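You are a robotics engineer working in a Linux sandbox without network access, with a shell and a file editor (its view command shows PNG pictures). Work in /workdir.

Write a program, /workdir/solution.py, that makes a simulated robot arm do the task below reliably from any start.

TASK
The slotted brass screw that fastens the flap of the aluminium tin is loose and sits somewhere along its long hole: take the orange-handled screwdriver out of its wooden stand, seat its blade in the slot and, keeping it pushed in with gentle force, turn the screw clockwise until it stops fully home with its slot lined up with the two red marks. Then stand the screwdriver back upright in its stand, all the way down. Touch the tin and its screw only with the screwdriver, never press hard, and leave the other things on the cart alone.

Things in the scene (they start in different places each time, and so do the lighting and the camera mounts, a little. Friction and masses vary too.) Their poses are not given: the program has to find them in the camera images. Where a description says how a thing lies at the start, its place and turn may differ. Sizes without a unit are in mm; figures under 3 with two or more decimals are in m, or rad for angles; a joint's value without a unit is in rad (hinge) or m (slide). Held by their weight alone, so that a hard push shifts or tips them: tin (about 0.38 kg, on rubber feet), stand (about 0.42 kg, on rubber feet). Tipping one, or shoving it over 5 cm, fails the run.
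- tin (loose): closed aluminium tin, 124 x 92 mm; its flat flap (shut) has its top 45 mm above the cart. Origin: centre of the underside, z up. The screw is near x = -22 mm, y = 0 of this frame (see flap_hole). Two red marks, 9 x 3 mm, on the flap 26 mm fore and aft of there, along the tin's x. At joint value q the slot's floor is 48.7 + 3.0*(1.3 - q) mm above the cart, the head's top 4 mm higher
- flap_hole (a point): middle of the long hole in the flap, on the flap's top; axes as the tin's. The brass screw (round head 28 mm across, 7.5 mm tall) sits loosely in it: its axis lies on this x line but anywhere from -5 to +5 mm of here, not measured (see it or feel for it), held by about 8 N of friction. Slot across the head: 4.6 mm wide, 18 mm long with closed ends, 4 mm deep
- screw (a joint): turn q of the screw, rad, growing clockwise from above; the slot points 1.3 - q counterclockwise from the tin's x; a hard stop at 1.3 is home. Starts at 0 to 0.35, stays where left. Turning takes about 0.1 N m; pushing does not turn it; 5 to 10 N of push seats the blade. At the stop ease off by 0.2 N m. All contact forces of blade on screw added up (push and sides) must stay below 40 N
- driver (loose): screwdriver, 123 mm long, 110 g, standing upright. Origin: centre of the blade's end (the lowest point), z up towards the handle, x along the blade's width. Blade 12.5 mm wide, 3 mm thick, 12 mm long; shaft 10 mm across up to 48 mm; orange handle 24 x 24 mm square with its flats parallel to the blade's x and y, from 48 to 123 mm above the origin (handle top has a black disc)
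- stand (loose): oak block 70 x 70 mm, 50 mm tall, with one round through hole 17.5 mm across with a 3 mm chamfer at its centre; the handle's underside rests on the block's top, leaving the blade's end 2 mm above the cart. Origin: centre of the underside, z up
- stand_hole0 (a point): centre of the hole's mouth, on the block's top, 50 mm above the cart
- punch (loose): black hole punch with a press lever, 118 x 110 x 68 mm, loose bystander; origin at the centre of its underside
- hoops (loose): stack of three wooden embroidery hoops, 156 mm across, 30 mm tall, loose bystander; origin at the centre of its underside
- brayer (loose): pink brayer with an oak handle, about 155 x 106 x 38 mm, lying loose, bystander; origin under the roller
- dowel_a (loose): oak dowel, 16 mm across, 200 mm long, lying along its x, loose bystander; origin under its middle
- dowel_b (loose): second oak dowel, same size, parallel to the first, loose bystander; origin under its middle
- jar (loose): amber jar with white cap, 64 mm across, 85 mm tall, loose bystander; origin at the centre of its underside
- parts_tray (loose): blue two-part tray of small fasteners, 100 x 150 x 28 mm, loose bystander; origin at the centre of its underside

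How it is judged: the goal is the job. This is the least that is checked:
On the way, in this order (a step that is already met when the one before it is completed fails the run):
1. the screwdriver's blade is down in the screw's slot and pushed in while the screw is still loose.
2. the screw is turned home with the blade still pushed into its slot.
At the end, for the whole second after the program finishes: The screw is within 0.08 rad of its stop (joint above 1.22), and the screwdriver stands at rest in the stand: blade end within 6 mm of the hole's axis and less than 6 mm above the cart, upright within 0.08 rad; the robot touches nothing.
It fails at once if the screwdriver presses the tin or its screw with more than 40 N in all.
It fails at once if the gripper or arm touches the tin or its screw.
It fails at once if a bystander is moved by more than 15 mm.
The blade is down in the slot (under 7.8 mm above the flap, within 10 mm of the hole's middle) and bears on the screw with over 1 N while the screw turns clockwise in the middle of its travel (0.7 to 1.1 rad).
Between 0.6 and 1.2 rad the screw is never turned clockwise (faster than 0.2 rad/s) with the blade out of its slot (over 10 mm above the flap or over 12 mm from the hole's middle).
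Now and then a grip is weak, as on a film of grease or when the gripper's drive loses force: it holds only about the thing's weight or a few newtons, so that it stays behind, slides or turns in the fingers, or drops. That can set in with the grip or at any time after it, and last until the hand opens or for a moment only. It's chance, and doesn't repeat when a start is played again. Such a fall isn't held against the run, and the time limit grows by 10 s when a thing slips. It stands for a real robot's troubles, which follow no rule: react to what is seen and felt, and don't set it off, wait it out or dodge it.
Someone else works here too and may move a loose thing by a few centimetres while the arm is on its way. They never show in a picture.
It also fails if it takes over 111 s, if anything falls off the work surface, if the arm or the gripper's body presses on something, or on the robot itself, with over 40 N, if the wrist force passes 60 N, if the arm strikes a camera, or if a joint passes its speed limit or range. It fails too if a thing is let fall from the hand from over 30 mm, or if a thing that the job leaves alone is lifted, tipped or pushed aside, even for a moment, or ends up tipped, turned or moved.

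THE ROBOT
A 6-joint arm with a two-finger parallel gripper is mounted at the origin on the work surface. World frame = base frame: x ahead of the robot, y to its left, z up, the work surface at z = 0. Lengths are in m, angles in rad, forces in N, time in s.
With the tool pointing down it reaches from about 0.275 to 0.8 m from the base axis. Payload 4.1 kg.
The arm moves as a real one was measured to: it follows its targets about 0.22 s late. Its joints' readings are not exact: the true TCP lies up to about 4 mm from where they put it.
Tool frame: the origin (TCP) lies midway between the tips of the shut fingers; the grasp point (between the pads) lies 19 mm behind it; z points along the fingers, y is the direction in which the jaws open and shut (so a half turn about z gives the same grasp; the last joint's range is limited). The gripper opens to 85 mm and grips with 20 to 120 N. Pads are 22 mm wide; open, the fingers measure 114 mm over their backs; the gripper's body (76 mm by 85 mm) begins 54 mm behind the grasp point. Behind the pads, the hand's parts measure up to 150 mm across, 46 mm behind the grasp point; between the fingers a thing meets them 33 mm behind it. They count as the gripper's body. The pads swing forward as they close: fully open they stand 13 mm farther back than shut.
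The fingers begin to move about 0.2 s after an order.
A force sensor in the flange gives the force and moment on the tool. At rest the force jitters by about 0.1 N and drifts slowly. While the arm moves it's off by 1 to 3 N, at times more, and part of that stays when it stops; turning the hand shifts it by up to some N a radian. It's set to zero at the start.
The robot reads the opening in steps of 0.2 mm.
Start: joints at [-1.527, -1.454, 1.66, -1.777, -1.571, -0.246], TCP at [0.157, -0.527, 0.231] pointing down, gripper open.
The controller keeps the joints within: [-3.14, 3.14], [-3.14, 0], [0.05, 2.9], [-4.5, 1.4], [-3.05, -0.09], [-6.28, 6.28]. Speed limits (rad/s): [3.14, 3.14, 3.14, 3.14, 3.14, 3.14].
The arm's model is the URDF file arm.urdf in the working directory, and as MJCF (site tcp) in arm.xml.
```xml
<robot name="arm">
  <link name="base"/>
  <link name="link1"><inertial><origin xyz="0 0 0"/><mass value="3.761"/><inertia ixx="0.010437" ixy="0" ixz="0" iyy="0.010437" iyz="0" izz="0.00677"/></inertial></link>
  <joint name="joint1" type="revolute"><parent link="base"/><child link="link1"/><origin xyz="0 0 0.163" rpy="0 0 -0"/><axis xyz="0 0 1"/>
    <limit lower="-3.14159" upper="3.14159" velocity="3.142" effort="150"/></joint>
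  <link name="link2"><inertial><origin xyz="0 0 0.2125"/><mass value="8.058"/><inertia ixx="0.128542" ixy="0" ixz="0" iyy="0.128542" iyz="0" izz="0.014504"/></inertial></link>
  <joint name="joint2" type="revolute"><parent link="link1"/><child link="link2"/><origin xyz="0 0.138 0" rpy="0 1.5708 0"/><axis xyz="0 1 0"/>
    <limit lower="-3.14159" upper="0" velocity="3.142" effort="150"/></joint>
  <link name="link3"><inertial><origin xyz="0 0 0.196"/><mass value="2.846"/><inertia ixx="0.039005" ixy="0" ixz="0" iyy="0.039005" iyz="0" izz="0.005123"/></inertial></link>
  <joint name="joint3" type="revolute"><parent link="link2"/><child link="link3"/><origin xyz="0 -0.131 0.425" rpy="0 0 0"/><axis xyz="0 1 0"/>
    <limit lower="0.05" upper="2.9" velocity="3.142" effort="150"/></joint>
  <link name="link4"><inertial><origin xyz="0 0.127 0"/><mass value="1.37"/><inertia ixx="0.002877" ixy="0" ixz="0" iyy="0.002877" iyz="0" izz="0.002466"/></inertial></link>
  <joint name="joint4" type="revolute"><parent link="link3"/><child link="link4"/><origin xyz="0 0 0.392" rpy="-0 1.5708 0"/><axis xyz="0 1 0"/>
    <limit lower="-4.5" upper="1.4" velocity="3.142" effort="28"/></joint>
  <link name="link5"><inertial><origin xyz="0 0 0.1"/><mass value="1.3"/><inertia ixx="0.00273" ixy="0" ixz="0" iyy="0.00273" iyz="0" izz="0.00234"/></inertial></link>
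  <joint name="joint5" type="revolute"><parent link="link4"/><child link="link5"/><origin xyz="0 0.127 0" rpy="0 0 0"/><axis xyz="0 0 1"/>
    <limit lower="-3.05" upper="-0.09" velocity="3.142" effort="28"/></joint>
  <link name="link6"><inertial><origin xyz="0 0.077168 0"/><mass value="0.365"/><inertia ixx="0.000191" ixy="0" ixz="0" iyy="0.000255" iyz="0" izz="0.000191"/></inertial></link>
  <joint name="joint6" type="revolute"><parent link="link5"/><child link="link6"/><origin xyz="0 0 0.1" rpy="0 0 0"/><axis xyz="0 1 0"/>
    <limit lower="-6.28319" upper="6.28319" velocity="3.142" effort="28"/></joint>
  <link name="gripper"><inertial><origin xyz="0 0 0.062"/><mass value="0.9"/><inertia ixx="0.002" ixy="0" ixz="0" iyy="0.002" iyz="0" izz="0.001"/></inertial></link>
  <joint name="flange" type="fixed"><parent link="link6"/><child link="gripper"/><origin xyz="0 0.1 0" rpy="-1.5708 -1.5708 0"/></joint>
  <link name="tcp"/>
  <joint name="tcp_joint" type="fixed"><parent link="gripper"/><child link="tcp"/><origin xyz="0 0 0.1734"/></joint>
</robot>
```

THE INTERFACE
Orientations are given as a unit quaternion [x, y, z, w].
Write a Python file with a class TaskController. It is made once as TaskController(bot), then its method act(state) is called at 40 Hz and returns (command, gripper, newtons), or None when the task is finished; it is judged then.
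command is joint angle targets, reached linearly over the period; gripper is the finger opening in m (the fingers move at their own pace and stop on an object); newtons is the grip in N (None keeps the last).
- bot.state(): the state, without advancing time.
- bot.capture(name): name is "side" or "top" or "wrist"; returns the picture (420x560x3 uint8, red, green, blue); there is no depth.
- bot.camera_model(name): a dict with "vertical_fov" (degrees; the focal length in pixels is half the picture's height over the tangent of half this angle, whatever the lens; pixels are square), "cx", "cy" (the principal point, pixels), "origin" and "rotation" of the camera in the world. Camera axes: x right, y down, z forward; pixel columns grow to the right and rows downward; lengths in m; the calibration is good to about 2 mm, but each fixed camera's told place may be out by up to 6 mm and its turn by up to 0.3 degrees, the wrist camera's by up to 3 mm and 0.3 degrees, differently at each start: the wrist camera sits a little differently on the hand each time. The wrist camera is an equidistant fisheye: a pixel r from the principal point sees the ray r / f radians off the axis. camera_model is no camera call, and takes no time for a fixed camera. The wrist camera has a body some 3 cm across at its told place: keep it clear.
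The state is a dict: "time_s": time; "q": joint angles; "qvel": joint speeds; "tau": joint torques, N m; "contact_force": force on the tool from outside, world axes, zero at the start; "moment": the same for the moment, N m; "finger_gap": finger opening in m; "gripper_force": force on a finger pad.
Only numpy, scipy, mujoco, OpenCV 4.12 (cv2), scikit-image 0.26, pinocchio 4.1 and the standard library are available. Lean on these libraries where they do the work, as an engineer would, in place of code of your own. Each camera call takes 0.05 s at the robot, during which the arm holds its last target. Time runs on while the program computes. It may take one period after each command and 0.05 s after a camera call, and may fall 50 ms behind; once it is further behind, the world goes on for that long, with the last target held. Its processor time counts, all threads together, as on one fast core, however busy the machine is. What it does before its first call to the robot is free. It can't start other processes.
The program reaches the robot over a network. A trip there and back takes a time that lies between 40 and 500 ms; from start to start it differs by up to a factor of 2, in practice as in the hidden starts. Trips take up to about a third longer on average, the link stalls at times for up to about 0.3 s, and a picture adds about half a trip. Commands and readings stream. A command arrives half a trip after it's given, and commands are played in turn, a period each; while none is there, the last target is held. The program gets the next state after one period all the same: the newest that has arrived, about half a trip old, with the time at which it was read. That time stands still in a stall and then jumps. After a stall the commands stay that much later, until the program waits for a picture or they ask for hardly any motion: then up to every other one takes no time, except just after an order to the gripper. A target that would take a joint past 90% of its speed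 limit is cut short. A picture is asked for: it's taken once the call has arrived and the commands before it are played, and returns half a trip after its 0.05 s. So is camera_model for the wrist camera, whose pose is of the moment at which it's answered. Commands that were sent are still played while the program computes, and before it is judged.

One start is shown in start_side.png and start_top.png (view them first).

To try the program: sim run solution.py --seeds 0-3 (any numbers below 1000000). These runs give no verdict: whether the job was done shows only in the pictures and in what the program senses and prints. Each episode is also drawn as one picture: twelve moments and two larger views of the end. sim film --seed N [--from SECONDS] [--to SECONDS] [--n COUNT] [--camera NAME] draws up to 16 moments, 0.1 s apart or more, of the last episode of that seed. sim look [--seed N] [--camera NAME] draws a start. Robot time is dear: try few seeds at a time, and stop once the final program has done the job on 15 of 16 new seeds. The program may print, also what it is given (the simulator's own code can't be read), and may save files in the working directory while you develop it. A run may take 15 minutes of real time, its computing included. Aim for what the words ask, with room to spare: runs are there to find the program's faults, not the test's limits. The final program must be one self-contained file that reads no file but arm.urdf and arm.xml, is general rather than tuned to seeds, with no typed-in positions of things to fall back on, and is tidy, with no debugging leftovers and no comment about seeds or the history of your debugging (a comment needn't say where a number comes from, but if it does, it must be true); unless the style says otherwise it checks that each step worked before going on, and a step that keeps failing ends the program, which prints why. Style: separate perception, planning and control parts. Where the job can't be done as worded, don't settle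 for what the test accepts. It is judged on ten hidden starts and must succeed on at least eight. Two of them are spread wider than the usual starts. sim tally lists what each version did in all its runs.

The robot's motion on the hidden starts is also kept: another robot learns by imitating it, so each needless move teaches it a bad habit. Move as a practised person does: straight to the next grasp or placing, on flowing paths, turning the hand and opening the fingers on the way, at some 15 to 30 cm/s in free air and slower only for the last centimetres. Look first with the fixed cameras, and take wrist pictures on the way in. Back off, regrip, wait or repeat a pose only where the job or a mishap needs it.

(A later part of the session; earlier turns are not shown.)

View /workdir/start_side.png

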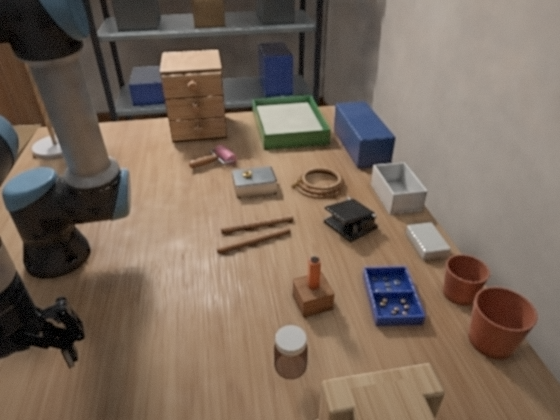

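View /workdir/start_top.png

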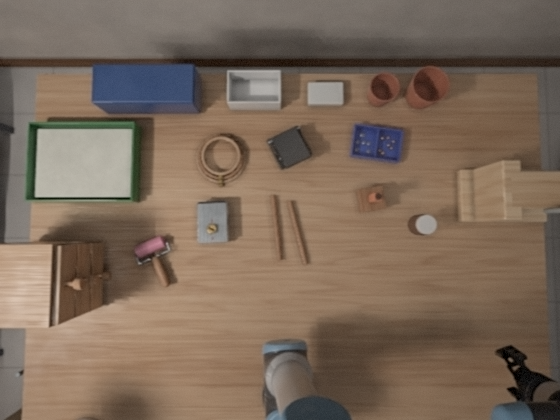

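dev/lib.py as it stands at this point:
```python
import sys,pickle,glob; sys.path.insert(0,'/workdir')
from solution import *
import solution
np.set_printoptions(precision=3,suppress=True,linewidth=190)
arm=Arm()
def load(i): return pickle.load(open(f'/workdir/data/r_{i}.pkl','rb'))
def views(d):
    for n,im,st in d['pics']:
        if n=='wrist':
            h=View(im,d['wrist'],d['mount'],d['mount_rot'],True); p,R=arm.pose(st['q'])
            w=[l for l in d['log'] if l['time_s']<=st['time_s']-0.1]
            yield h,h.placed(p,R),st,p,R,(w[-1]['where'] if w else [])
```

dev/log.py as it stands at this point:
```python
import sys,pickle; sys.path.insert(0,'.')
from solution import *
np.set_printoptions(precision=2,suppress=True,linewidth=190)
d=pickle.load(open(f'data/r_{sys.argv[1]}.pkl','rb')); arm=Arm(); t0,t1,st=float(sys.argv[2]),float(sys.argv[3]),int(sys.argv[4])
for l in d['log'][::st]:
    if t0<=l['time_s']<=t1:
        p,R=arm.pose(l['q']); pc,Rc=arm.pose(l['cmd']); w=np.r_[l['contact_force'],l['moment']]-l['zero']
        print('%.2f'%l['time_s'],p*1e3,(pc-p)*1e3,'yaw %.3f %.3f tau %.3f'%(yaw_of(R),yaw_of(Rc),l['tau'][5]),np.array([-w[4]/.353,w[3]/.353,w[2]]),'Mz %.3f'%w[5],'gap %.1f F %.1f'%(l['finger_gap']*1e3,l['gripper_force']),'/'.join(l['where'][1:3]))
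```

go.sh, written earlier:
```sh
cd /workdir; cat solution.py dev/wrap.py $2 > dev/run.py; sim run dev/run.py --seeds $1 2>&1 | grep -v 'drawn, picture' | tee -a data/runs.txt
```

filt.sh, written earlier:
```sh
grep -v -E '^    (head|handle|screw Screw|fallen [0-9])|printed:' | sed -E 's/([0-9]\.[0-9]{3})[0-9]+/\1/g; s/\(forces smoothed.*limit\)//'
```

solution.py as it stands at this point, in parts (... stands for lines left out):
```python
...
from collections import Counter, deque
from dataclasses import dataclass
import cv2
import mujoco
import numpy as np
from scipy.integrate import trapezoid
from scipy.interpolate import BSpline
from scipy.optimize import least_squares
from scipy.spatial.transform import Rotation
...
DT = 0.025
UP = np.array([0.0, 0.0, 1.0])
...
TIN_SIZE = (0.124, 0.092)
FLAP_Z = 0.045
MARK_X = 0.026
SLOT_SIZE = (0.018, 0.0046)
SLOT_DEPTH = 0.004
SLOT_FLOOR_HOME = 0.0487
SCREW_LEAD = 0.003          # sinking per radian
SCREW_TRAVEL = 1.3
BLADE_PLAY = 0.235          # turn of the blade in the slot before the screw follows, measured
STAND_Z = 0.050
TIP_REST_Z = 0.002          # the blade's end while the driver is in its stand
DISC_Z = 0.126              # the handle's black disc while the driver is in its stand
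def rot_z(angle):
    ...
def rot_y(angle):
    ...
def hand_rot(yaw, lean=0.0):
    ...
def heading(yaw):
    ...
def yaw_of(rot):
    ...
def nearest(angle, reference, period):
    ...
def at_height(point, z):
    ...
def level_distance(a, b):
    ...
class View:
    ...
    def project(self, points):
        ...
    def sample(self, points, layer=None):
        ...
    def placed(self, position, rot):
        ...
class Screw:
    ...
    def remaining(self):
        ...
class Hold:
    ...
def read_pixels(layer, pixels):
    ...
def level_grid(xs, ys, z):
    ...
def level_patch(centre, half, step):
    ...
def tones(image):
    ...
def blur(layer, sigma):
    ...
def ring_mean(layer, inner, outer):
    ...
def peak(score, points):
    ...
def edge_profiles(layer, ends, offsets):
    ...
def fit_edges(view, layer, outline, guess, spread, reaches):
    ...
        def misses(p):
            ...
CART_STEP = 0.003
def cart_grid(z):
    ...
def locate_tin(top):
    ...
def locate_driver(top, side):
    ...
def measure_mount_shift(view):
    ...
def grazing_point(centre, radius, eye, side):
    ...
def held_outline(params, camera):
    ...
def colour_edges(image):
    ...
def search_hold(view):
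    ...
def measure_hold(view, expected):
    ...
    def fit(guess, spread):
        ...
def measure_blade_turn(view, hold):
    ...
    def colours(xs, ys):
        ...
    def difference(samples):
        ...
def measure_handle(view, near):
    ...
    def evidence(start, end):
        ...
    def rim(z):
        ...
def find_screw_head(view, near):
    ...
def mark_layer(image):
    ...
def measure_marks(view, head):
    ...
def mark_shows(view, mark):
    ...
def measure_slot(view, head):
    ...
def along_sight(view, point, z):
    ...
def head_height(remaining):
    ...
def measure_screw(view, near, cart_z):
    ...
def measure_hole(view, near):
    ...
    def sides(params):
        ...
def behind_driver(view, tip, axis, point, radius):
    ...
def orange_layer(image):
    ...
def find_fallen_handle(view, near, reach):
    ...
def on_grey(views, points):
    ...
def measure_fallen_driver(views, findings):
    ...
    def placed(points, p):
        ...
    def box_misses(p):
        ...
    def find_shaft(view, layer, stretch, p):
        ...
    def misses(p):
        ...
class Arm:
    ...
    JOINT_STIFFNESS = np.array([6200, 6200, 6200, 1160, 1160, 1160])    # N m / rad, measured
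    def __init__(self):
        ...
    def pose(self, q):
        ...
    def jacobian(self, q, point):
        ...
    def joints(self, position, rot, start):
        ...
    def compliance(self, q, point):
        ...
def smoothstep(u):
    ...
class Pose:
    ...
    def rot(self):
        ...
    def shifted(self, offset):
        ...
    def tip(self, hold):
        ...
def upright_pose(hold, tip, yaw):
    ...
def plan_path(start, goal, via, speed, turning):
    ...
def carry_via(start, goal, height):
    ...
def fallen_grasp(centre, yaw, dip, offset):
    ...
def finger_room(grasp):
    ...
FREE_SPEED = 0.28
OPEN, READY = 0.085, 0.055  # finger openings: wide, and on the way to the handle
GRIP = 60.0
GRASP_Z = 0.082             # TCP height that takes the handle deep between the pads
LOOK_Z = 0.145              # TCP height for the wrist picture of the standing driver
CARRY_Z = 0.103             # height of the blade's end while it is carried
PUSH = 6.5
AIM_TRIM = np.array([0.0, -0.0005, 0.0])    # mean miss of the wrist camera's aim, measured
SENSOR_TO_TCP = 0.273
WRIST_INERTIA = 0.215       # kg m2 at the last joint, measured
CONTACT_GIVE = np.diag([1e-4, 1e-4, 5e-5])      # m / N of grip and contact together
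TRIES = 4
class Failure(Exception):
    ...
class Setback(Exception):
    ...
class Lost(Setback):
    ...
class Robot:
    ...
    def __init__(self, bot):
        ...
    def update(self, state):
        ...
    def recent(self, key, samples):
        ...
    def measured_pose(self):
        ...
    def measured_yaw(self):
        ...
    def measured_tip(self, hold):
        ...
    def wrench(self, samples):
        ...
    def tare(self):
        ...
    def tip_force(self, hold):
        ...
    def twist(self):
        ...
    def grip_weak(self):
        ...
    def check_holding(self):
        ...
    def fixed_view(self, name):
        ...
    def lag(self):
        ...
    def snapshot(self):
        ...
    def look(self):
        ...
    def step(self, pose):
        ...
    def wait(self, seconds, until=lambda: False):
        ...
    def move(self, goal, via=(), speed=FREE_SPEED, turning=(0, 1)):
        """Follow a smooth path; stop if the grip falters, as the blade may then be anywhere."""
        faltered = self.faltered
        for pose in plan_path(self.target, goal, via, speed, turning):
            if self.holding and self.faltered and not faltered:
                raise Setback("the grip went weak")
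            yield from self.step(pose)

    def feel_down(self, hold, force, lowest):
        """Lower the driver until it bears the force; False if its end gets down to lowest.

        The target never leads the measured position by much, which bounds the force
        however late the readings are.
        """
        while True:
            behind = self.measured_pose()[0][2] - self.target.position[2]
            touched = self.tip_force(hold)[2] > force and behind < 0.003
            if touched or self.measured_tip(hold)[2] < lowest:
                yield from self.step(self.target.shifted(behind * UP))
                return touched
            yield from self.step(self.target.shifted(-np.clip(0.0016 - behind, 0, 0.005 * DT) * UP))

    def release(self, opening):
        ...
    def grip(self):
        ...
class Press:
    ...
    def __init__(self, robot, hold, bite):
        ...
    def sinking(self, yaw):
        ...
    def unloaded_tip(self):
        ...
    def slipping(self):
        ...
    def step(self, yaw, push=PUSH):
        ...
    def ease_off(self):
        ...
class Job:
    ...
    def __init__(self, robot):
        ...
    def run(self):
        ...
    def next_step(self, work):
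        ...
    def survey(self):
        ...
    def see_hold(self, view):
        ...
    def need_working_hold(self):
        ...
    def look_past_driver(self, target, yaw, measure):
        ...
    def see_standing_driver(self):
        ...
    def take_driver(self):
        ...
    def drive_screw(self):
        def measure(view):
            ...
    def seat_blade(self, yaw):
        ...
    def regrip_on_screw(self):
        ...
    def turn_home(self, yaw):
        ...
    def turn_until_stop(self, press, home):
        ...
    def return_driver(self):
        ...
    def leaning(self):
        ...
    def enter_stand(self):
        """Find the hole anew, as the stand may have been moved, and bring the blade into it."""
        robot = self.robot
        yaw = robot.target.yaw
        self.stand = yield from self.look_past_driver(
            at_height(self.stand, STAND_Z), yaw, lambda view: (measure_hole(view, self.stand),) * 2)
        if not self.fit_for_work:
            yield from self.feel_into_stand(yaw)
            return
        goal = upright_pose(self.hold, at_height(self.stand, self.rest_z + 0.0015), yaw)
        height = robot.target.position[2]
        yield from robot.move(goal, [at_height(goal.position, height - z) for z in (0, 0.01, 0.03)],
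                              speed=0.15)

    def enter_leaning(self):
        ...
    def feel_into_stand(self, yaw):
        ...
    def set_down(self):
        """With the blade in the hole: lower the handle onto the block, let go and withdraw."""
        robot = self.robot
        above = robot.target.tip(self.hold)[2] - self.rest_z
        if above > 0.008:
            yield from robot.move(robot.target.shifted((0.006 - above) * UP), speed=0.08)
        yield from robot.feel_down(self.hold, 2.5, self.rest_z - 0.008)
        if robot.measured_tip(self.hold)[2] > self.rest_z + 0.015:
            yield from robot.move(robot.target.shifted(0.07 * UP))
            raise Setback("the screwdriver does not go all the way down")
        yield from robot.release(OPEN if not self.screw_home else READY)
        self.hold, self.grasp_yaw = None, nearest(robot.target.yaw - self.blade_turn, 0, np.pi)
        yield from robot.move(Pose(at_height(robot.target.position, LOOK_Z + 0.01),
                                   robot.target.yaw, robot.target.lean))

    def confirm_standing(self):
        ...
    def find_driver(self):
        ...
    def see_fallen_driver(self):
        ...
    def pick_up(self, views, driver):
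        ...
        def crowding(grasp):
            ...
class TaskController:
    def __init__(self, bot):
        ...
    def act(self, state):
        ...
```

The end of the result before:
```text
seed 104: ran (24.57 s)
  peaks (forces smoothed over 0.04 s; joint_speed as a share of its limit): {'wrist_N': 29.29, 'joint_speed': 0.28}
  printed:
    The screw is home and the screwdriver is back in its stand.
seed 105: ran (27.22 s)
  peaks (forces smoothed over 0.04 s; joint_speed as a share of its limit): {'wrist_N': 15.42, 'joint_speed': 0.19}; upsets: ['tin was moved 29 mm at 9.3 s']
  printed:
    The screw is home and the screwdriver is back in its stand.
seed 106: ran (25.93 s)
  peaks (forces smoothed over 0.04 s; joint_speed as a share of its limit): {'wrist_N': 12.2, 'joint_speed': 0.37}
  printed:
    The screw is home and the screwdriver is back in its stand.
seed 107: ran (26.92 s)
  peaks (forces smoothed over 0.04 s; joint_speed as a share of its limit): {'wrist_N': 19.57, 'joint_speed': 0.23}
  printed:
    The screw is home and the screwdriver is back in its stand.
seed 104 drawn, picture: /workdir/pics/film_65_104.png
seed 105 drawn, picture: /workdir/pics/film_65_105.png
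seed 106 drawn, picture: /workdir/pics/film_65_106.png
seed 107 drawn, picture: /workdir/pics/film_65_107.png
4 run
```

```bash
cd /workdir/dev && cat > t24.py <<'E'
from lib import *
import os
np.set_printoptions(precision=1)
for f in sorted(glob.glob('../data/r_*'),key=os.path.getmtime)[-18:]:
    i=f[-8:-4]; L=load(i)['log']; best={}
    for l in L:
        k='/'.join(l['where'][1:3]); F=np.array(l['contact_force'])
        if np.linalg.norm(F)>np.linalg.norm(best.get(k,(np.zeros(3),))[0]): best[k]=(F,l['time_s'])
    print(i,*['%s %s@%.1f;'%(k,*v) for k,v in sorted(best.items(),key=lambda x:-np.linalg.norm(x[1][0]))[:3]])
E
python3 t24.py; cd ..; cp solution.py /tmp/final.py; bash dev/go.sh 104-104 dev/verify.py | bash dev/filt.sh; cd dev; python3 t24.py | tail -1
```

```text
d38e return_driver/set_down [-7.5  4.3 18.6]@22.7; drive_screw/turn_home [-4.7 -1.  11.3]@13.4; return_driver/look_past_driver [0.8 0.  7.9]@17.9;
50cc return_driver/set_down [-9.5  0.8 15.9]@28.8; drive_screw/turn_home [-1.5  3.  11.5]@20.0; drive_screw/look_past_driver [ 2.9  6.6 -1.4]@15.3;
7322 return_driver/set_down [-7.  -1.3 19.2]@29.3; drive_screw/turn_home [-3.2  1.  11.5]@19.1; take_driver/move [-2.1 -3.3  7. ]@7.1;
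8fed return_driver/feel_into_stand [-5.2 -2.9 11.1]@96.9; return_driver/look [-4.9 -3.1 11.1]@69.3; find_driver/stand_up [-4.9 -2.5 11.1]@43.8;
a169 look/wait [-3.2  7.7  0.4]@12.2; move/step [-3.9  7.1  0.4]@12.8;  [-0.9 -0.5  0. ]@15.8;
92a9 move/step [ -4.7 -11.4   0. ]@15.2; look/wait [ -6.4 -10.3  -0.1]@14.0;  [ 0.1 -0.4  0.1]@17.7;
08fc run/return_driver [-5.2 -1.6 14.1]@25.7; run/drive_screw [-1.4  2.1 10.5]@13.3; run/take_driver [ 1.9  0.7 -3.2]@7.7;
ddbf run/return_driver [-10.6  -6.5  21.7]@29.4; run/drive_screw [-3.3 -7.3  8.1]@12.2;  [-0.4 -8.6  1.1]@30.4;
8f88 run/return_driver [-8.8  2.5 15.9]@31.6; run/take_driver [-1.5 -2.  11.7]@6.5; run/drive_screw [-1.5  1.9  7.3]@23.6;
3f35 run/return_driver [-10.1   7.2  18.1]@42.0; run/drive_screw [-11.6   1.9  10. ]@32.2; run/take_driver [-8.9  5.1 10.6]@5.4;
1aca drive_screw/turn_home [-7.6  4.3 11.8]@12.0; return_driver/enter_stand [-0.6  2.5  8. ]@16.7; take_driver/move [-2.7  2.9  7. ]@6.2;
416b return_driver/set_down [-9.  -3.8 21.3]@58.8; take_driver/move [ 0.6 -5.2 11.9]@6.2; drive_screw/turn_home [ 0.   0.3 10.1]@49.0;
85e3 find_driver/pick_up [-2.2 -1.5 13. ]@26.0; take_driver/move [-2.9  1.6 10.4]@5.9; return_driver/set_down [-1.9  0.7  7.6]@37.0;
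af84 run/return_driver [-6.3  2.6 12.5]@21.4; run/take_driver [-0.3 -2.9 12. ]@5.6; run/drive_screw [-4.3 -0.7  9.9]@11.9;
e8f2 return_driver/set_down [-11.8   8.2  22.2]@24.1; take_driver/move [-10.5   2.5  11.4]@5.2; drive_screw/seat_blade [-10.6  -2.7   6.9]@12.6;
94dd return_driver/set_down [-7.1  2.8 16.9]@58.1; take_driver/move [-1.6  2.4 10.4]@42.0; drive_screw/turn_home [-3.1  0.5  9.4]@48.7;
4398 return_driver/set_down [-8.3  0.1 17.8]@22.5; drive_screw/turn_home [-4.4  2.9 12.8]@13.2; return_driver/enter_stand [ 0.3 -1.1  8. ]@17.7;
2d61 return_driver/set_down [-6.9  1.9 14.3]@24.1; drive_screw/turn_home [-6.  -1.1 14.3]@14.5; take_driver/move [-2.   0.8 12.1]@7.0;
seed 104: ran (26.97 s)
  peaks : {'wrist_N': 29.29, 'joint_speed': 0.28}
    ID 1b51
    The screw is home and the screwdriver is back in its stand.
    DONE at 23.208
    VERIFY remaining -0.002 tin turned 0.000
1 run
1b51 run/return_driver [-11.5   8.   27.9]@21.5; run/take_driver [-3.8  2.  12.3]@5.0; run/drive_screw [-5.   1.1  9. ]@11.6;
```

```bash
cd /workdir && python3 dev/log.py 1b51 19.6 22.6 2 | cut -c1-190; python3 dev/log.py 1b51 4.4 6.0 2 | cut -c1-190
```

```text
19.62 [ 414.17 -136.13  152.08] [ 24.06 -12.53  -9.43] yaw -0.430 -0.430 tau 0.016 [-0.1   0.12 -0.28] Mz 0.001 gap 23.4 F 58.7 run/return_driver
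19.68 [ 415.66 -136.92  152.1 ] [ 22.64 -11.78 -16.87] yaw -0.430 -0.430 tau 0.018 [-0.16  0.11 -0.32] Mz 0.004 gap 23.4 F 58.7 run/return_driver
19.73 [ 417.89 -138.09  152.03] [ 20.41 -10.61 -24.22] yaw -0.430 -0.430 tau 0.033 [-0.19  0.11 -0.05] Mz -0.003 gap 23.4 F 58.7 run/return_driver
19.77 [ 420.96 -139.69  151.79] [ 17.34  -9.01 -31.4 ] yaw -0.430 -0.430 tau 0.020 [-0.15  0.11  0.16] Mz 0.001 gap 23.4 F 58.7 run/return_driver
19.82 [ 424.76 -141.68  151.05] [ 13.54  -7.01 -38.07] yaw -0.430 -0.430 tau -0.002 [0.02 0.04 0.87] Mz -0.008 gap 23.4 F 58.7 run/return_driver
19.88 [ 428.58 -143.71  149.1 ] [  9.72  -4.98 -43.25] yaw -0.430 -0.430 tau -0.023 [ 0.19 -0.08  0.82] Mz 0.001 gap 23.4 F 58.7 run/return_driver
19.93 [ 431.66 -145.33  145.63] [  6.64  -3.36 -46.22] yaw -0.430 -0.430 tau -0.030 [ 0.19 -0.11  0.81] Mz 0.001 gap 23.4 F 58.7 run/return_driver
19.96 [ 433.24 -146.15  142.6 ] [  5.05  -2.54 -48.63] yaw -0.430 -0.430 tau -0.018 [ 0.18 -0.06  0.62] Mz 0.008 gap 23.4 F 58.7 run/return_driver
20.02 [ 435.22 -147.17  136.22] [  3.07  -1.52 -46.54] yaw -0.430 -0.430 tau -0.018 [ 0.13 -0.04  0.51] Mz -0.006 gap 23.4 F 58.7 run/return_driver
20.07 [ 436.54 -147.85  129.01] [  1.76  -0.85 -42.39] yaw -0.430 -0.430 tau -0.012 [ 0.08 -0.01 -0.03] Mz 0.000 gap 23.4 F 58.7 run/return_driver
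20.12 [ 437.15 -148.16  123.54] [  1.15  -0.53 -38.83] yaw -0.430 -0.430 tau 0.001 [ 0.09 -0.   -0.01] Mz 0.006 gap 23.4 F 58.7 run/return_driver
20.18 [ 437.7  -148.44  115.79] [  0.6   -0.25 -32.01] yaw -0.430 -0.430 tau -0.006 [0.05 0.02 0.1 ] Mz 0.007 gap 23.4 F 58.7 run/return_driver
20.21 [ 437.89 -148.54  111.48] [  0.4   -0.16 -27.97] yaw -0.430 -0.430 tau -0.006 [0.   0.03 0.05] Mz 0.005 gap 23.4 F 58.7 run/return_driver
20.27 [ 438.11 -148.64  103.52] [  0.18  -0.05 -20.02] yaw -0.430 -0.430 tau 0.002 [ 0.02  0.02 -0.11] Mz -0.000 gap 23.4 F 58.7 run/return_driver
20.32 [ 438.17 -148.66   99.18] [  0.13  -0.04 -15.67] yaw -0.430 -0.430 tau -0.003 [-0.01  0.01 -0.34] Mz 0.004 gap 23.4 F 58.7 run/return_driver
20.38 [ 438.19 -148.66   94.12] [  0.11  -0.04 -10.62] yaw -0.430 -0.430 tau -0.007 [ 0.03  0.01 -0.53] Mz 0.001 gap 23.4 F 58.7 run/return_driver
20.41 [ 438.19 -148.65   91.79] [ 0.11 -0.04 -8.29] yaw -0.430 -0.430 tau -0.002 [ 0.01  0.01 -0.62] Mz 0.008 gap 23.4 F 58.7 run/return_driver
20.47 [ 438.18 -148.64   88.7 ] [ 0.12 -0.06 -5.2 ] yaw -0.430 -0.430 tau -0.001 [-0.02  0.02  0.1 ] Mz 0.010 gap 23.4 F 58.7 run/return_driver
20.52 [ 438.23 -148.67   86.76] [ 0.06 -0.02 -3.25] yaw -0.430 -0.430 tau -0.000 [-0.01 -0.01  0.28] Mz 0.004 gap 23.4 F 58.7 run/return_driver
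20.57 [ 438.2  -148.64   85.71] [ 0.1  -0.05 -2.21] yaw -0.430 -0.430 tau 0.001 [-0.02 -0.    0.07] Mz 0.002 gap 23.4 F 58.7 run/return_driver
20.62 [ 438.2  -148.63   84.79] [ 0.1  -0.06 -1.41] yaw -0.430 -0.430 tau -0.000 [-0.01  0.    0.09] Mz 0.011 gap 23.4 F 58.7 run/return_driver
20.67 [ 438.21 -148.64   84.36] [ 0.09 -0.06 -1.23] yaw -0.430 -0.430 tau -0.003 [-0.01  0.04  0.35] Mz 0.011 gap 23.4 F 58.7 run/return_driver
20.73 [ 438.21 -148.64   83.98] [ 0.08 -0.06 -1.1 ] yaw -0.430 -0.430 tau -0.001 [0.01 0.03 0.05] Mz 0.008 gap 23.4 F 58.7 run/return_driver
20.77 [ 438.21 -148.64   83.79] [ 0.09 -0.05 -1.16] yaw -0.430 -0.430 tau -0.001 [-0.02  0.02  0.21] Mz 0.011 gap 23.4 F 58.7 run/return_driver
20.82 [ 438.22 -148.65   83.64] [ 0.08 -0.05 -1.26] yaw -0.430 -0.430 tau 0.000 [-0.01 -0.01 -0.02] Mz 0.010 gap 23.4 F 58.7 run/return_driver
20.87 [ 438.23 -148.65   83.54] [ 0.07 -0.05 -1.41] yaw -0.430 -0.430 tau 0.001 [-0.03  0.06  0.29] Mz 0.017 gap 23.4 F 58.7 run/return_driver
20.92 [ 438.23 -148.65   83.42] [ 0.07 -0.04 -1.54] yaw -0.430 -0.430 tau 0.002 [0.   0.01 0.24] Mz -0.005 gap 23.4 F 58.7 run/return_driver
20.97 [ 438.23 -148.64   83.25] [ 0.07 -0.05 -1.6 ] yaw -0.430 -0.430 tau -0.007 [0.01 0.02 0.46] Mz 0.013 gap 23.4 F 58.7 run/return_driver
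21.02 [ 438.23 -148.64   83.03] [ 0.07 -0.05 -1.6 ] yaw -0.430 -0.430 tau 0.000 [0.   0.02 0.08] Mz 0.000 gap 23.4 F 58.7 run/return_driver
21.06 [ 438.23 -148.65   82.9 ] [ 0.06 -0.05 -1.6 ] yaw -0.430 -0.430 tau 0.001 [0.   0.03 0.23] Mz 0.004 gap 23.4 F 58.7 run/return_driver
21.12 [ 438.23 -148.65   82.61] [ 0.06 -0.05 -1.54] yaw -0.430 -0.430 tau -0.000 [-0.01  0.03  0.27] Mz 0.019 gap 23.4 F 58.7 run/return_driver
21.18 [ 438.23 -148.64   82.37] [ 0.07 -0.05 -1.56] yaw -0.430 -0.430 tau 0.003 [0.01 0.   0.19] Mz 0.006 gap 23.4 F 58.7 run/return_driver
21.23 [ 438.28 -148.68   82.24] [ 0.01 -0.02 -0.  ] yaw -0.430 -0.430 tau -0.019 [-1.91  1.26  7.37] Mz 0.013 gap 23.4 F 59.4 run/return_driver
21.24 [ 438.3  -148.7    82.22] [-0.    0.    0.02] yaw -0.430 -0.430 tau -0.020 [-2.47  1.59  9.05] Mz -0.004 gap 23.4 F 59.6 run/return_driver
21.24 [ 438.3  -148.7    82.22] [-0.    0.    0.02] yaw -0.430 -0.430 tau -0.020 [-2.47  1.59  9.05] Mz -0.004 gap 23.4 F 59.6 run/return_driver
21.24 [ 438.3  -148.7    82.22] [-0.    0.    0.02] yaw -0.430 -0.430 tau -0.020 [-2.47  1.59  9.05] Mz -0.004 gap 23.4 F 59.6 run/return_driver
21.43 [ 438.46 -148.8    82.06] [-0.16  0.1   0.18] yaw -0.430 -0.430 tau -0.039 [-7.62  4.71 24.98] Mz -0.011 gap 23.4 F 61.6 run/return_driver
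21.48 [ 438.49 -148.81   82.03] [-0.2   0.12  0.21] yaw -0.430 -0.430 tau -0.035 [-8.58  5.23 27.48] Mz -0.011 gap 23.4 F 62.0 run/return_driver
21.52 [ 438.52 -148.83   82.02] [-0.22  0.13  0.22] yaw -0.430 -0.430 tau -0.041 [-9.19  5.6  29.1 ] Mz -0.004 gap 23.4 F 62.3 run/return_driver
21.57 [ 438.47 -148.79   82.08] [-0.17  0.1   0.16] yaw -0.430 -0.430 tau -0.039 [-7.6   4.61 22.81] Mz -0.013 gap 23.4 F 61.9 run/return_driver
21.62 [ 438.4  -148.74   82.14] [-0.1   0.05  0.1 ] yaw -0.430 -0.430 tau -0.028 [-5.83  3.48 16.56] Mz -0.012 gap 23.4 F 61.2 run/return_driver
21.68 [ 438.35 -148.71   82.19] [-0.05  0.01  0.05] yaw -0.430 -0.430 tau -0.027 [-4.34  2.6  12.28] Mz -0.012 gap 23.4 F 60.5 run/return_driver
21.73 [ 438.34 -148.71   82.13] [-0.04  0.01  0.11] yaw -0.430 -0.430 tau 0.005 [0.01 0.04 1.78] Mz 0.002 gap 26.8 F 0.0 run/return_driver
21.76 [ 438.33 -148.7    82.09] [-0.03  0.01  0.16] yaw -0.430 -0.430 tau 0.003 [0.01 0.06 1.74] Mz 0.007 gap 31.7 F 0.0 run/return_driver
21.81 [ 438.32 -148.7    82.1 ] [-0.03  0.01  0.56] yaw -0.430 -0.430 tau 0.001 [-0.01  0.05  1.83] Mz 0.005 gap 39.2 F 0.0 run/return_driver
21.88 [ 438.31 -148.7    82.14] [-0.01  0.    1.95] yaw -0.430 -0.430 tau -0.003 [-0.03  0.03  1.53] Mz 0.004 gap 49.0 F 0.0 run/return_driver
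21.93 [ 438.3  -148.7    82.17] [-0.01  0.    4.79] yaw -0.430 -0.430 tau 0.004 [-0.01  0.02  1.57] Mz 0.011 gap 54.5 F 0.0 run/return_driver
21.98 [ 438.3  -148.69   82.19] [-0.  -0.   9.3] yaw -0.430 -0.430 tau 0.001 [-0.02  0.03  1.59] Mz -0.002 gap 55.0 F 0.0 run/return_driver
22.02 [ 438.3  -148.69   82.21] [-0.   -0.   15.49] yaw -0.430 -0.430 tau -0.002 [-0.    0.05  1.65] Mz 0.008 gap 55.0 F 0.0 run/return_driver
22.07 [ 438.3  -148.7    82.22] [-0.    0.01 23.14] yaw -0.430 -0.430 tau 0.002 [-0.04  0.03  1.7 ] Mz 0.006 gap 55.0 F 0.0 run/return_driver
22.12 [ 438.3  -148.7    82.23] [-0.   -0.   31.83] yaw -0.430 -0.430 tau 0.001 [-0.    0.05  1.62] Mz 0.014 gap 55.0 F 0.0 run/return_driver
22.17 [ 438.29 -148.68   82.29] [ 0.01 -0.01 40.88] yaw -0.430 -0.430 tau -0.005 [-0.04  0.03  1.59] Mz 0.014 gap 55.0 F 0.0 run/return_driver
22.23 [ 438.26 -148.67   82.67] [ 0.04 -0.03 49.2 ] yaw -0.430 -0.430 tau -0.003 [0.01 0.   1.19] Mz 0.005 gap 55.0 F 0.0 run/return_driver
22.27 [ 438.23 -148.65   83.58] [ 0.07 -0.04 55.96] yaw -0.430 -0.430 tau -0.007 [0.04 0.04 0.54] Mz 0.006 gap 55.0 F 0.0 run/return_driver
22.32 [ 438.2  -148.64   85.33] [ 0.09 -0.06 60.41] yaw -0.430 -0.430 tau -0.002 [-0.02  0.02  0.73] Mz -0.001 gap 55.0 F 0.0 run/return_driver
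22.38 [ 438.2  -148.64   88.19] [ 0.09 -0.06 62.08] yaw -0.430 -0.430 tau 0.001 [0.02 0.03 0.96] Mz -0.002 gap 55.0 F 0.0 run/return_driver
22.42 [ 438.22 -148.66   91.52] [ 0.07 -0.04 61.63] yaw -0.430 -0.430 tau -0.005 [0.03 0.06 0.59] Mz -0.001 gap 55.0 F 0.0 run/return_driver
22.48 [ 438.3  -148.71   97.64] [ 0.    0.01 56.94] yaw -0.430 -0.430 tau -0.000 [ 0.05  0.05 -0.17] Mz 0.013 gap 55.0 F 0.0 run/return_driver
22.52 [ 438.4  -148.78  104.1 ] [-0.1   0.08 50.89] yaw -0.430 -0.430 tau 0.004 [0.01 0.04 0.07] Mz -0.003 gap 55.0 F 0.0 run/return_driver
22.57 [ 438.49 -148.85  110.09] [-0.2   0.15 44.91] yaw -0.430 -0.430 tau 0.001 [0.05 0.02 0.31] Mz 0.004 gap 55.0 F 0.0 run/return_driver
4.43 [ 438.06 -146.68   95.82] [ -0.06   0.08 -13.82] yaw 0.390 0.445 tau 0.609 [-0.   -0.02 -0.27] Mz -0.033 gap 55.0 F 0.0 run/take_driver
4.47 [ 438.03 -146.65   92.29] [ -0.03   0.05 -10.29] yaw 0.406 0.445 tau 0.495 [ 0.03 -0.05 -0.08] Mz -0.039 gap 55.0 F 0.0 run/take_driver
4.53 [ 437.99 -146.62   88.99] [ 0.01  0.02 -6.99] yaw 0.419 0.445 tau 0.361 [ 0.04 -0.01 -0.06] Mz -0.027 gap 55.0 F 0.0 run/take_driver
4.58 [ 437.97 -146.61   86.35] [ 0.03  0.01 -4.35] yaw 0.429 0.445 tau 0.241 [ 0.05 -0.01 -0.15] Mz -0.038 gap 55.0 F 0.0 run/take_driver
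4.63 [ 438.   -146.62   84.89] [-0.    0.02 -2.89] yaw 0.435 0.445 tau 0.163 [ 0.02 -0.01  0.12] Mz -0.036 gap 55.0 F 0.0 run/take_driver
4.68 [ 437.98 -146.6    83.85] [ 0.02 -0.   -1.85] yaw 0.438 0.445 tau 0.108 [ 0.04 -0.02 -0.22] Mz -0.042 gap 55.0 F 0.0 run/take_driver
4.73 [ 437.98 -146.6    83.19] [ 0.02 -0.   -1.19] yaw 0.441 0.445 tau 0.076 [ 0.03 -0.02  0.22] Mz -0.036 gap 55.0 F 0.0 run/take_driver
4.78 [ 437.99 -146.6    82.76] [ 0.01 -0.   -0.76] yaw 0.442 0.445 tau 0.037 [ 0.05 -0.03  0.73] Mz -0.034 gap 52.6 F 0.0 run/take_driver
4.83 [ 437.99 -146.59   82.48] [ 0.01 -0.01 -0.48] yaw 0.443 0.445 tau 0.033 [ 0.04 -0.03  0.41] Mz -0.021 gap 45.6 F 0.0 run/take_driver
4.88 [ 438.   -146.6    82.34] [ 0.   -0.   -0.34] yaw 0.444 0.445 tau 0.025 [ 0.07 -0.04  0.46] Mz -0.019 gap 39.2 F 0.0 run/take_driver
4.93 [ 437.99 -146.6    82.2 ] [ 0.01 -0.   -0.2 ] yaw 0.444 0.445 tau 0.011 [ 0.03 -0.04  0.39] Mz -0.034 gap 30.5 F 0.0 run/take_driver
4.98 [ 438.04 -146.66   82.17] [-0.04  0.06 -0.16] yaw 0.445 0.445 tau 0.004 [-1.89  1.   12.31] Mz -0.037 gap 23.4 F 54.1 run/take_driver
5.03 [ 438.05 -146.64   82.23] [-0.05  0.04  0.13] yaw 0.445 0.445 tau -0.001 [-1.48  0.82  5.11] Mz -0.038 gap 23.4 F 58.3 run/take_driver
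5.08 [ 438.05 -146.64   82.23] [-0.05  0.04  1.37] yaw 0.445 0.445 tau -0.009 [-1.61  0.85  5.56] Mz -0.043 gap 23.4 F 58.3 run/take_driver
5.12 [ 438.06 -146.64   82.23] [-0.06  0.04  3.91] yaw 0.445 0.445 tau -0.017 [-1.67  0.93  5.71] Mz -0.046 gap 23.4 F 58.3 run/take_driver
5.18 [ 438.06 -146.64   82.23] [-0.06  0.04  8.03] yaw 0.445 0.445 tau -0.013 [-1.69  0.95  5.85] Mz -0.042 gap 23.4 F 58.3 run/take_driver
5.22 [ 438.06 -146.64   82.23] [-0.06  0.04 13.81] yaw 0.445 0.445 tau -0.009 [-1.73  0.97  5.8 ] Mz -0.034 gap 23.4 F 58.3 run/take_driver
5.28 [ 438.05 -146.63   82.26] [-0.06  0.03 21.22] yaw 0.445 0.445 tau -0.006 [-1.11  0.53  3.59] Mz -0.037 gap 23.4 F 58.4 run/take_driver
5.33 [ 437.95 -146.57   82.44] [ 0.01 -0.05 29.95] yaw 0.445 0.445 tau 0.006 [-0.   -0.02 -1.37] Mz -0.033 gap 23.4 F 58.6 run/take_driver
5.38 [ 437.88 -146.52   83.13] [ 0.01 -0.14 39.29] yaw 0.445 0.445 tau 0.003 [ 0.03 -0.05 -1.68] Mz -0.020 gap 23.4 F 58.7 run/take_driver
5.43 [ 437.84 -146.5    84.66] [-0.11 -0.23 48.43] yaw 0.445 0.445 tau 0.001 [ 0.04 -0.02 -2.06] Mz -0.030 gap 23.4 F 58.7 run/take_driver
5.48 [ 437.83 -146.49   87.25] [-0.38 -0.37 56.51] yaw 0.445 0.445 tau -0.000 [ 0.05 -0.01 -2.41] Mz -0.029 gap 23.4 F 58.7 run/take_driver
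5.53 [ 437.84 -146.51   90.34] [-0.87 -0.58 63.43] yaw 0.445 0.445 tau -0.003 [ 0.05  0.01 -3.22] Mz -0.024 gap 23.4 F 58.7 run/take_driver
5.58 [ 437.88 -146.56   96.22] [-1.63 -0.88 66.41] yaw 0.445 0.445 tau 0.001 [ 0.04 -0.   -3.03] Mz -0.038 gap 23.4 F 58.7 run/take_driver
5.63 [ 437.95 -146.65  102.72] [-2.7  -1.27 67.28] yaw 0.445 0.445 tau -0.006 [ 0.05  0.02 -2.39] Mz -0.031 gap 23.4 F 58.7 run/take_driver
5.67 [ 438.01 -146.76  109.06] [-4.   -1.75 66.56] yaw 0.445 0.445 tau -0.014 [ 0.05 -0.01 -2.14] Mz -0.040 gap 23.4 F 58.7 run/take_driver
5.73 [ 438.06 -146.9   119.04] [-5.36 -2.23 60.42] yaw 0.445 0.445 tau -0.017 [ 0.08  0.01 -2.09] Mz -0.026 gap 23.4 F 58.7 run/take_driver
5.78 [ 438.02 -147.08  128.25] [-6.4  -2.56 53.45] yaw 0.445 0.445 tau -0.022 [ 0.07  0.04 -1.99] Mz -0.041 gap 23.4 F 58.7 run/take_driver
5.83 [ 437.81 -147.31  137.57] [-6.83 -2.64 45.14] yaw 0.445 0.445 tau -0.024 [ 0.11  0.   -1.28] Mz -0.029 gap 23.4 F 58.7 run/take_driver
5.88 [ 437.38 -147.58  146.58] [-6.6  -2.46 36.41] yaw 0.445 0.445 tau -0.033 [ 0.12  0.02 -1.1 ] Mz -0.021 gap 23.4 F 58.7 run/take_driver
5.92 [ 436.84 -147.85  153.54] [-6.06 -2.18 29.46] yaw 0.445 0.445 tau -0.037 [ 0.09  0.02 -0.88] Mz -0.041 gap 23.4 F 58.7 run/drive_screw
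```

```bash
cd /workdir && grep -E '^\s+down \[' data/runs.txt | tail -40 | tr -d '[]' | awk '{printf "%.1f ", ($4-$5)*1000}'; echo; python3 - <<'E'
s=open('solution.py').read()
def r(a,b):
    global s
    assert s.count(a)==1,a
    s=s.replace(a,b)
r("def feel_down(self, hold, force, lowest):","def feel_down(self, hold, force, lowest, lead=0.0016):")
r("The target never leads the measured position by much, which bounds the force\n        however late the readings are.","The target runs at most the lead ahead of the measured position, which bounds the\n        force however late the readings are; a stiff contact calls for a short lead.")
r("            yield from self.step(self.target.shifted(-np.clip(0.0016 - behind, 0, 0.005 * DT) * UP))","            yield from self.step(self.target.shifted(-np.clip(lead - behind, 0, 0.005 * DT) * UP))")
r("robot.feel_down(self.hold, 2.5, self.rest_z - 0.008)","robot.feel_down(self.hold, 2.5, self.rest_z - 0.008, lead=0.0007)")
r("self.rest_z + 0.0015), yaw)","self.rest_z + 0.001), yaw)")
open('solution.py','w').write(s)
E
cd dev; cat > t25.py <<'E'
from lib import *
import os
# steady offset between measured and commanded height at rest, driver in hand
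for f in sorted(glob.glob('../data/r_*'),key=os.path.getmtime)[-14:]:
    L=load(f[-8:-4])['log']; o=[]
    for a,b in zip(L,L[30:]):
        if np.abs(a['cmd']-b['cmd']).max()<1e-9 and b['time_s']>5: o.append((arm.pose(b['q'])[0][2]-arm.pose(b['cmd'])[0][2])*1e3)
    if o: print(f[-8:-4],'%.2f %.2f'%(min(o),max(o)))
E
python3 t25.py
```

```text
375.3 153.8 590.1 0.3 -0.2 0.4 0.0 -0.7 1.0 3.9 0.3 -0.5 0.1 -0.3 -2.0 8.2 1.1 -0.4 0.5 0.7 0.1 -0.1 8.0 -0.7 -2.2 0.4 2.1 0.3 4.8 1.6 0.3 -1.1 -1.3 0.2 0.4 0.2 0.1 
08fc -0.02 0.09
8f88 -0.00 0.18
e8f2 -0.00 0.01
```

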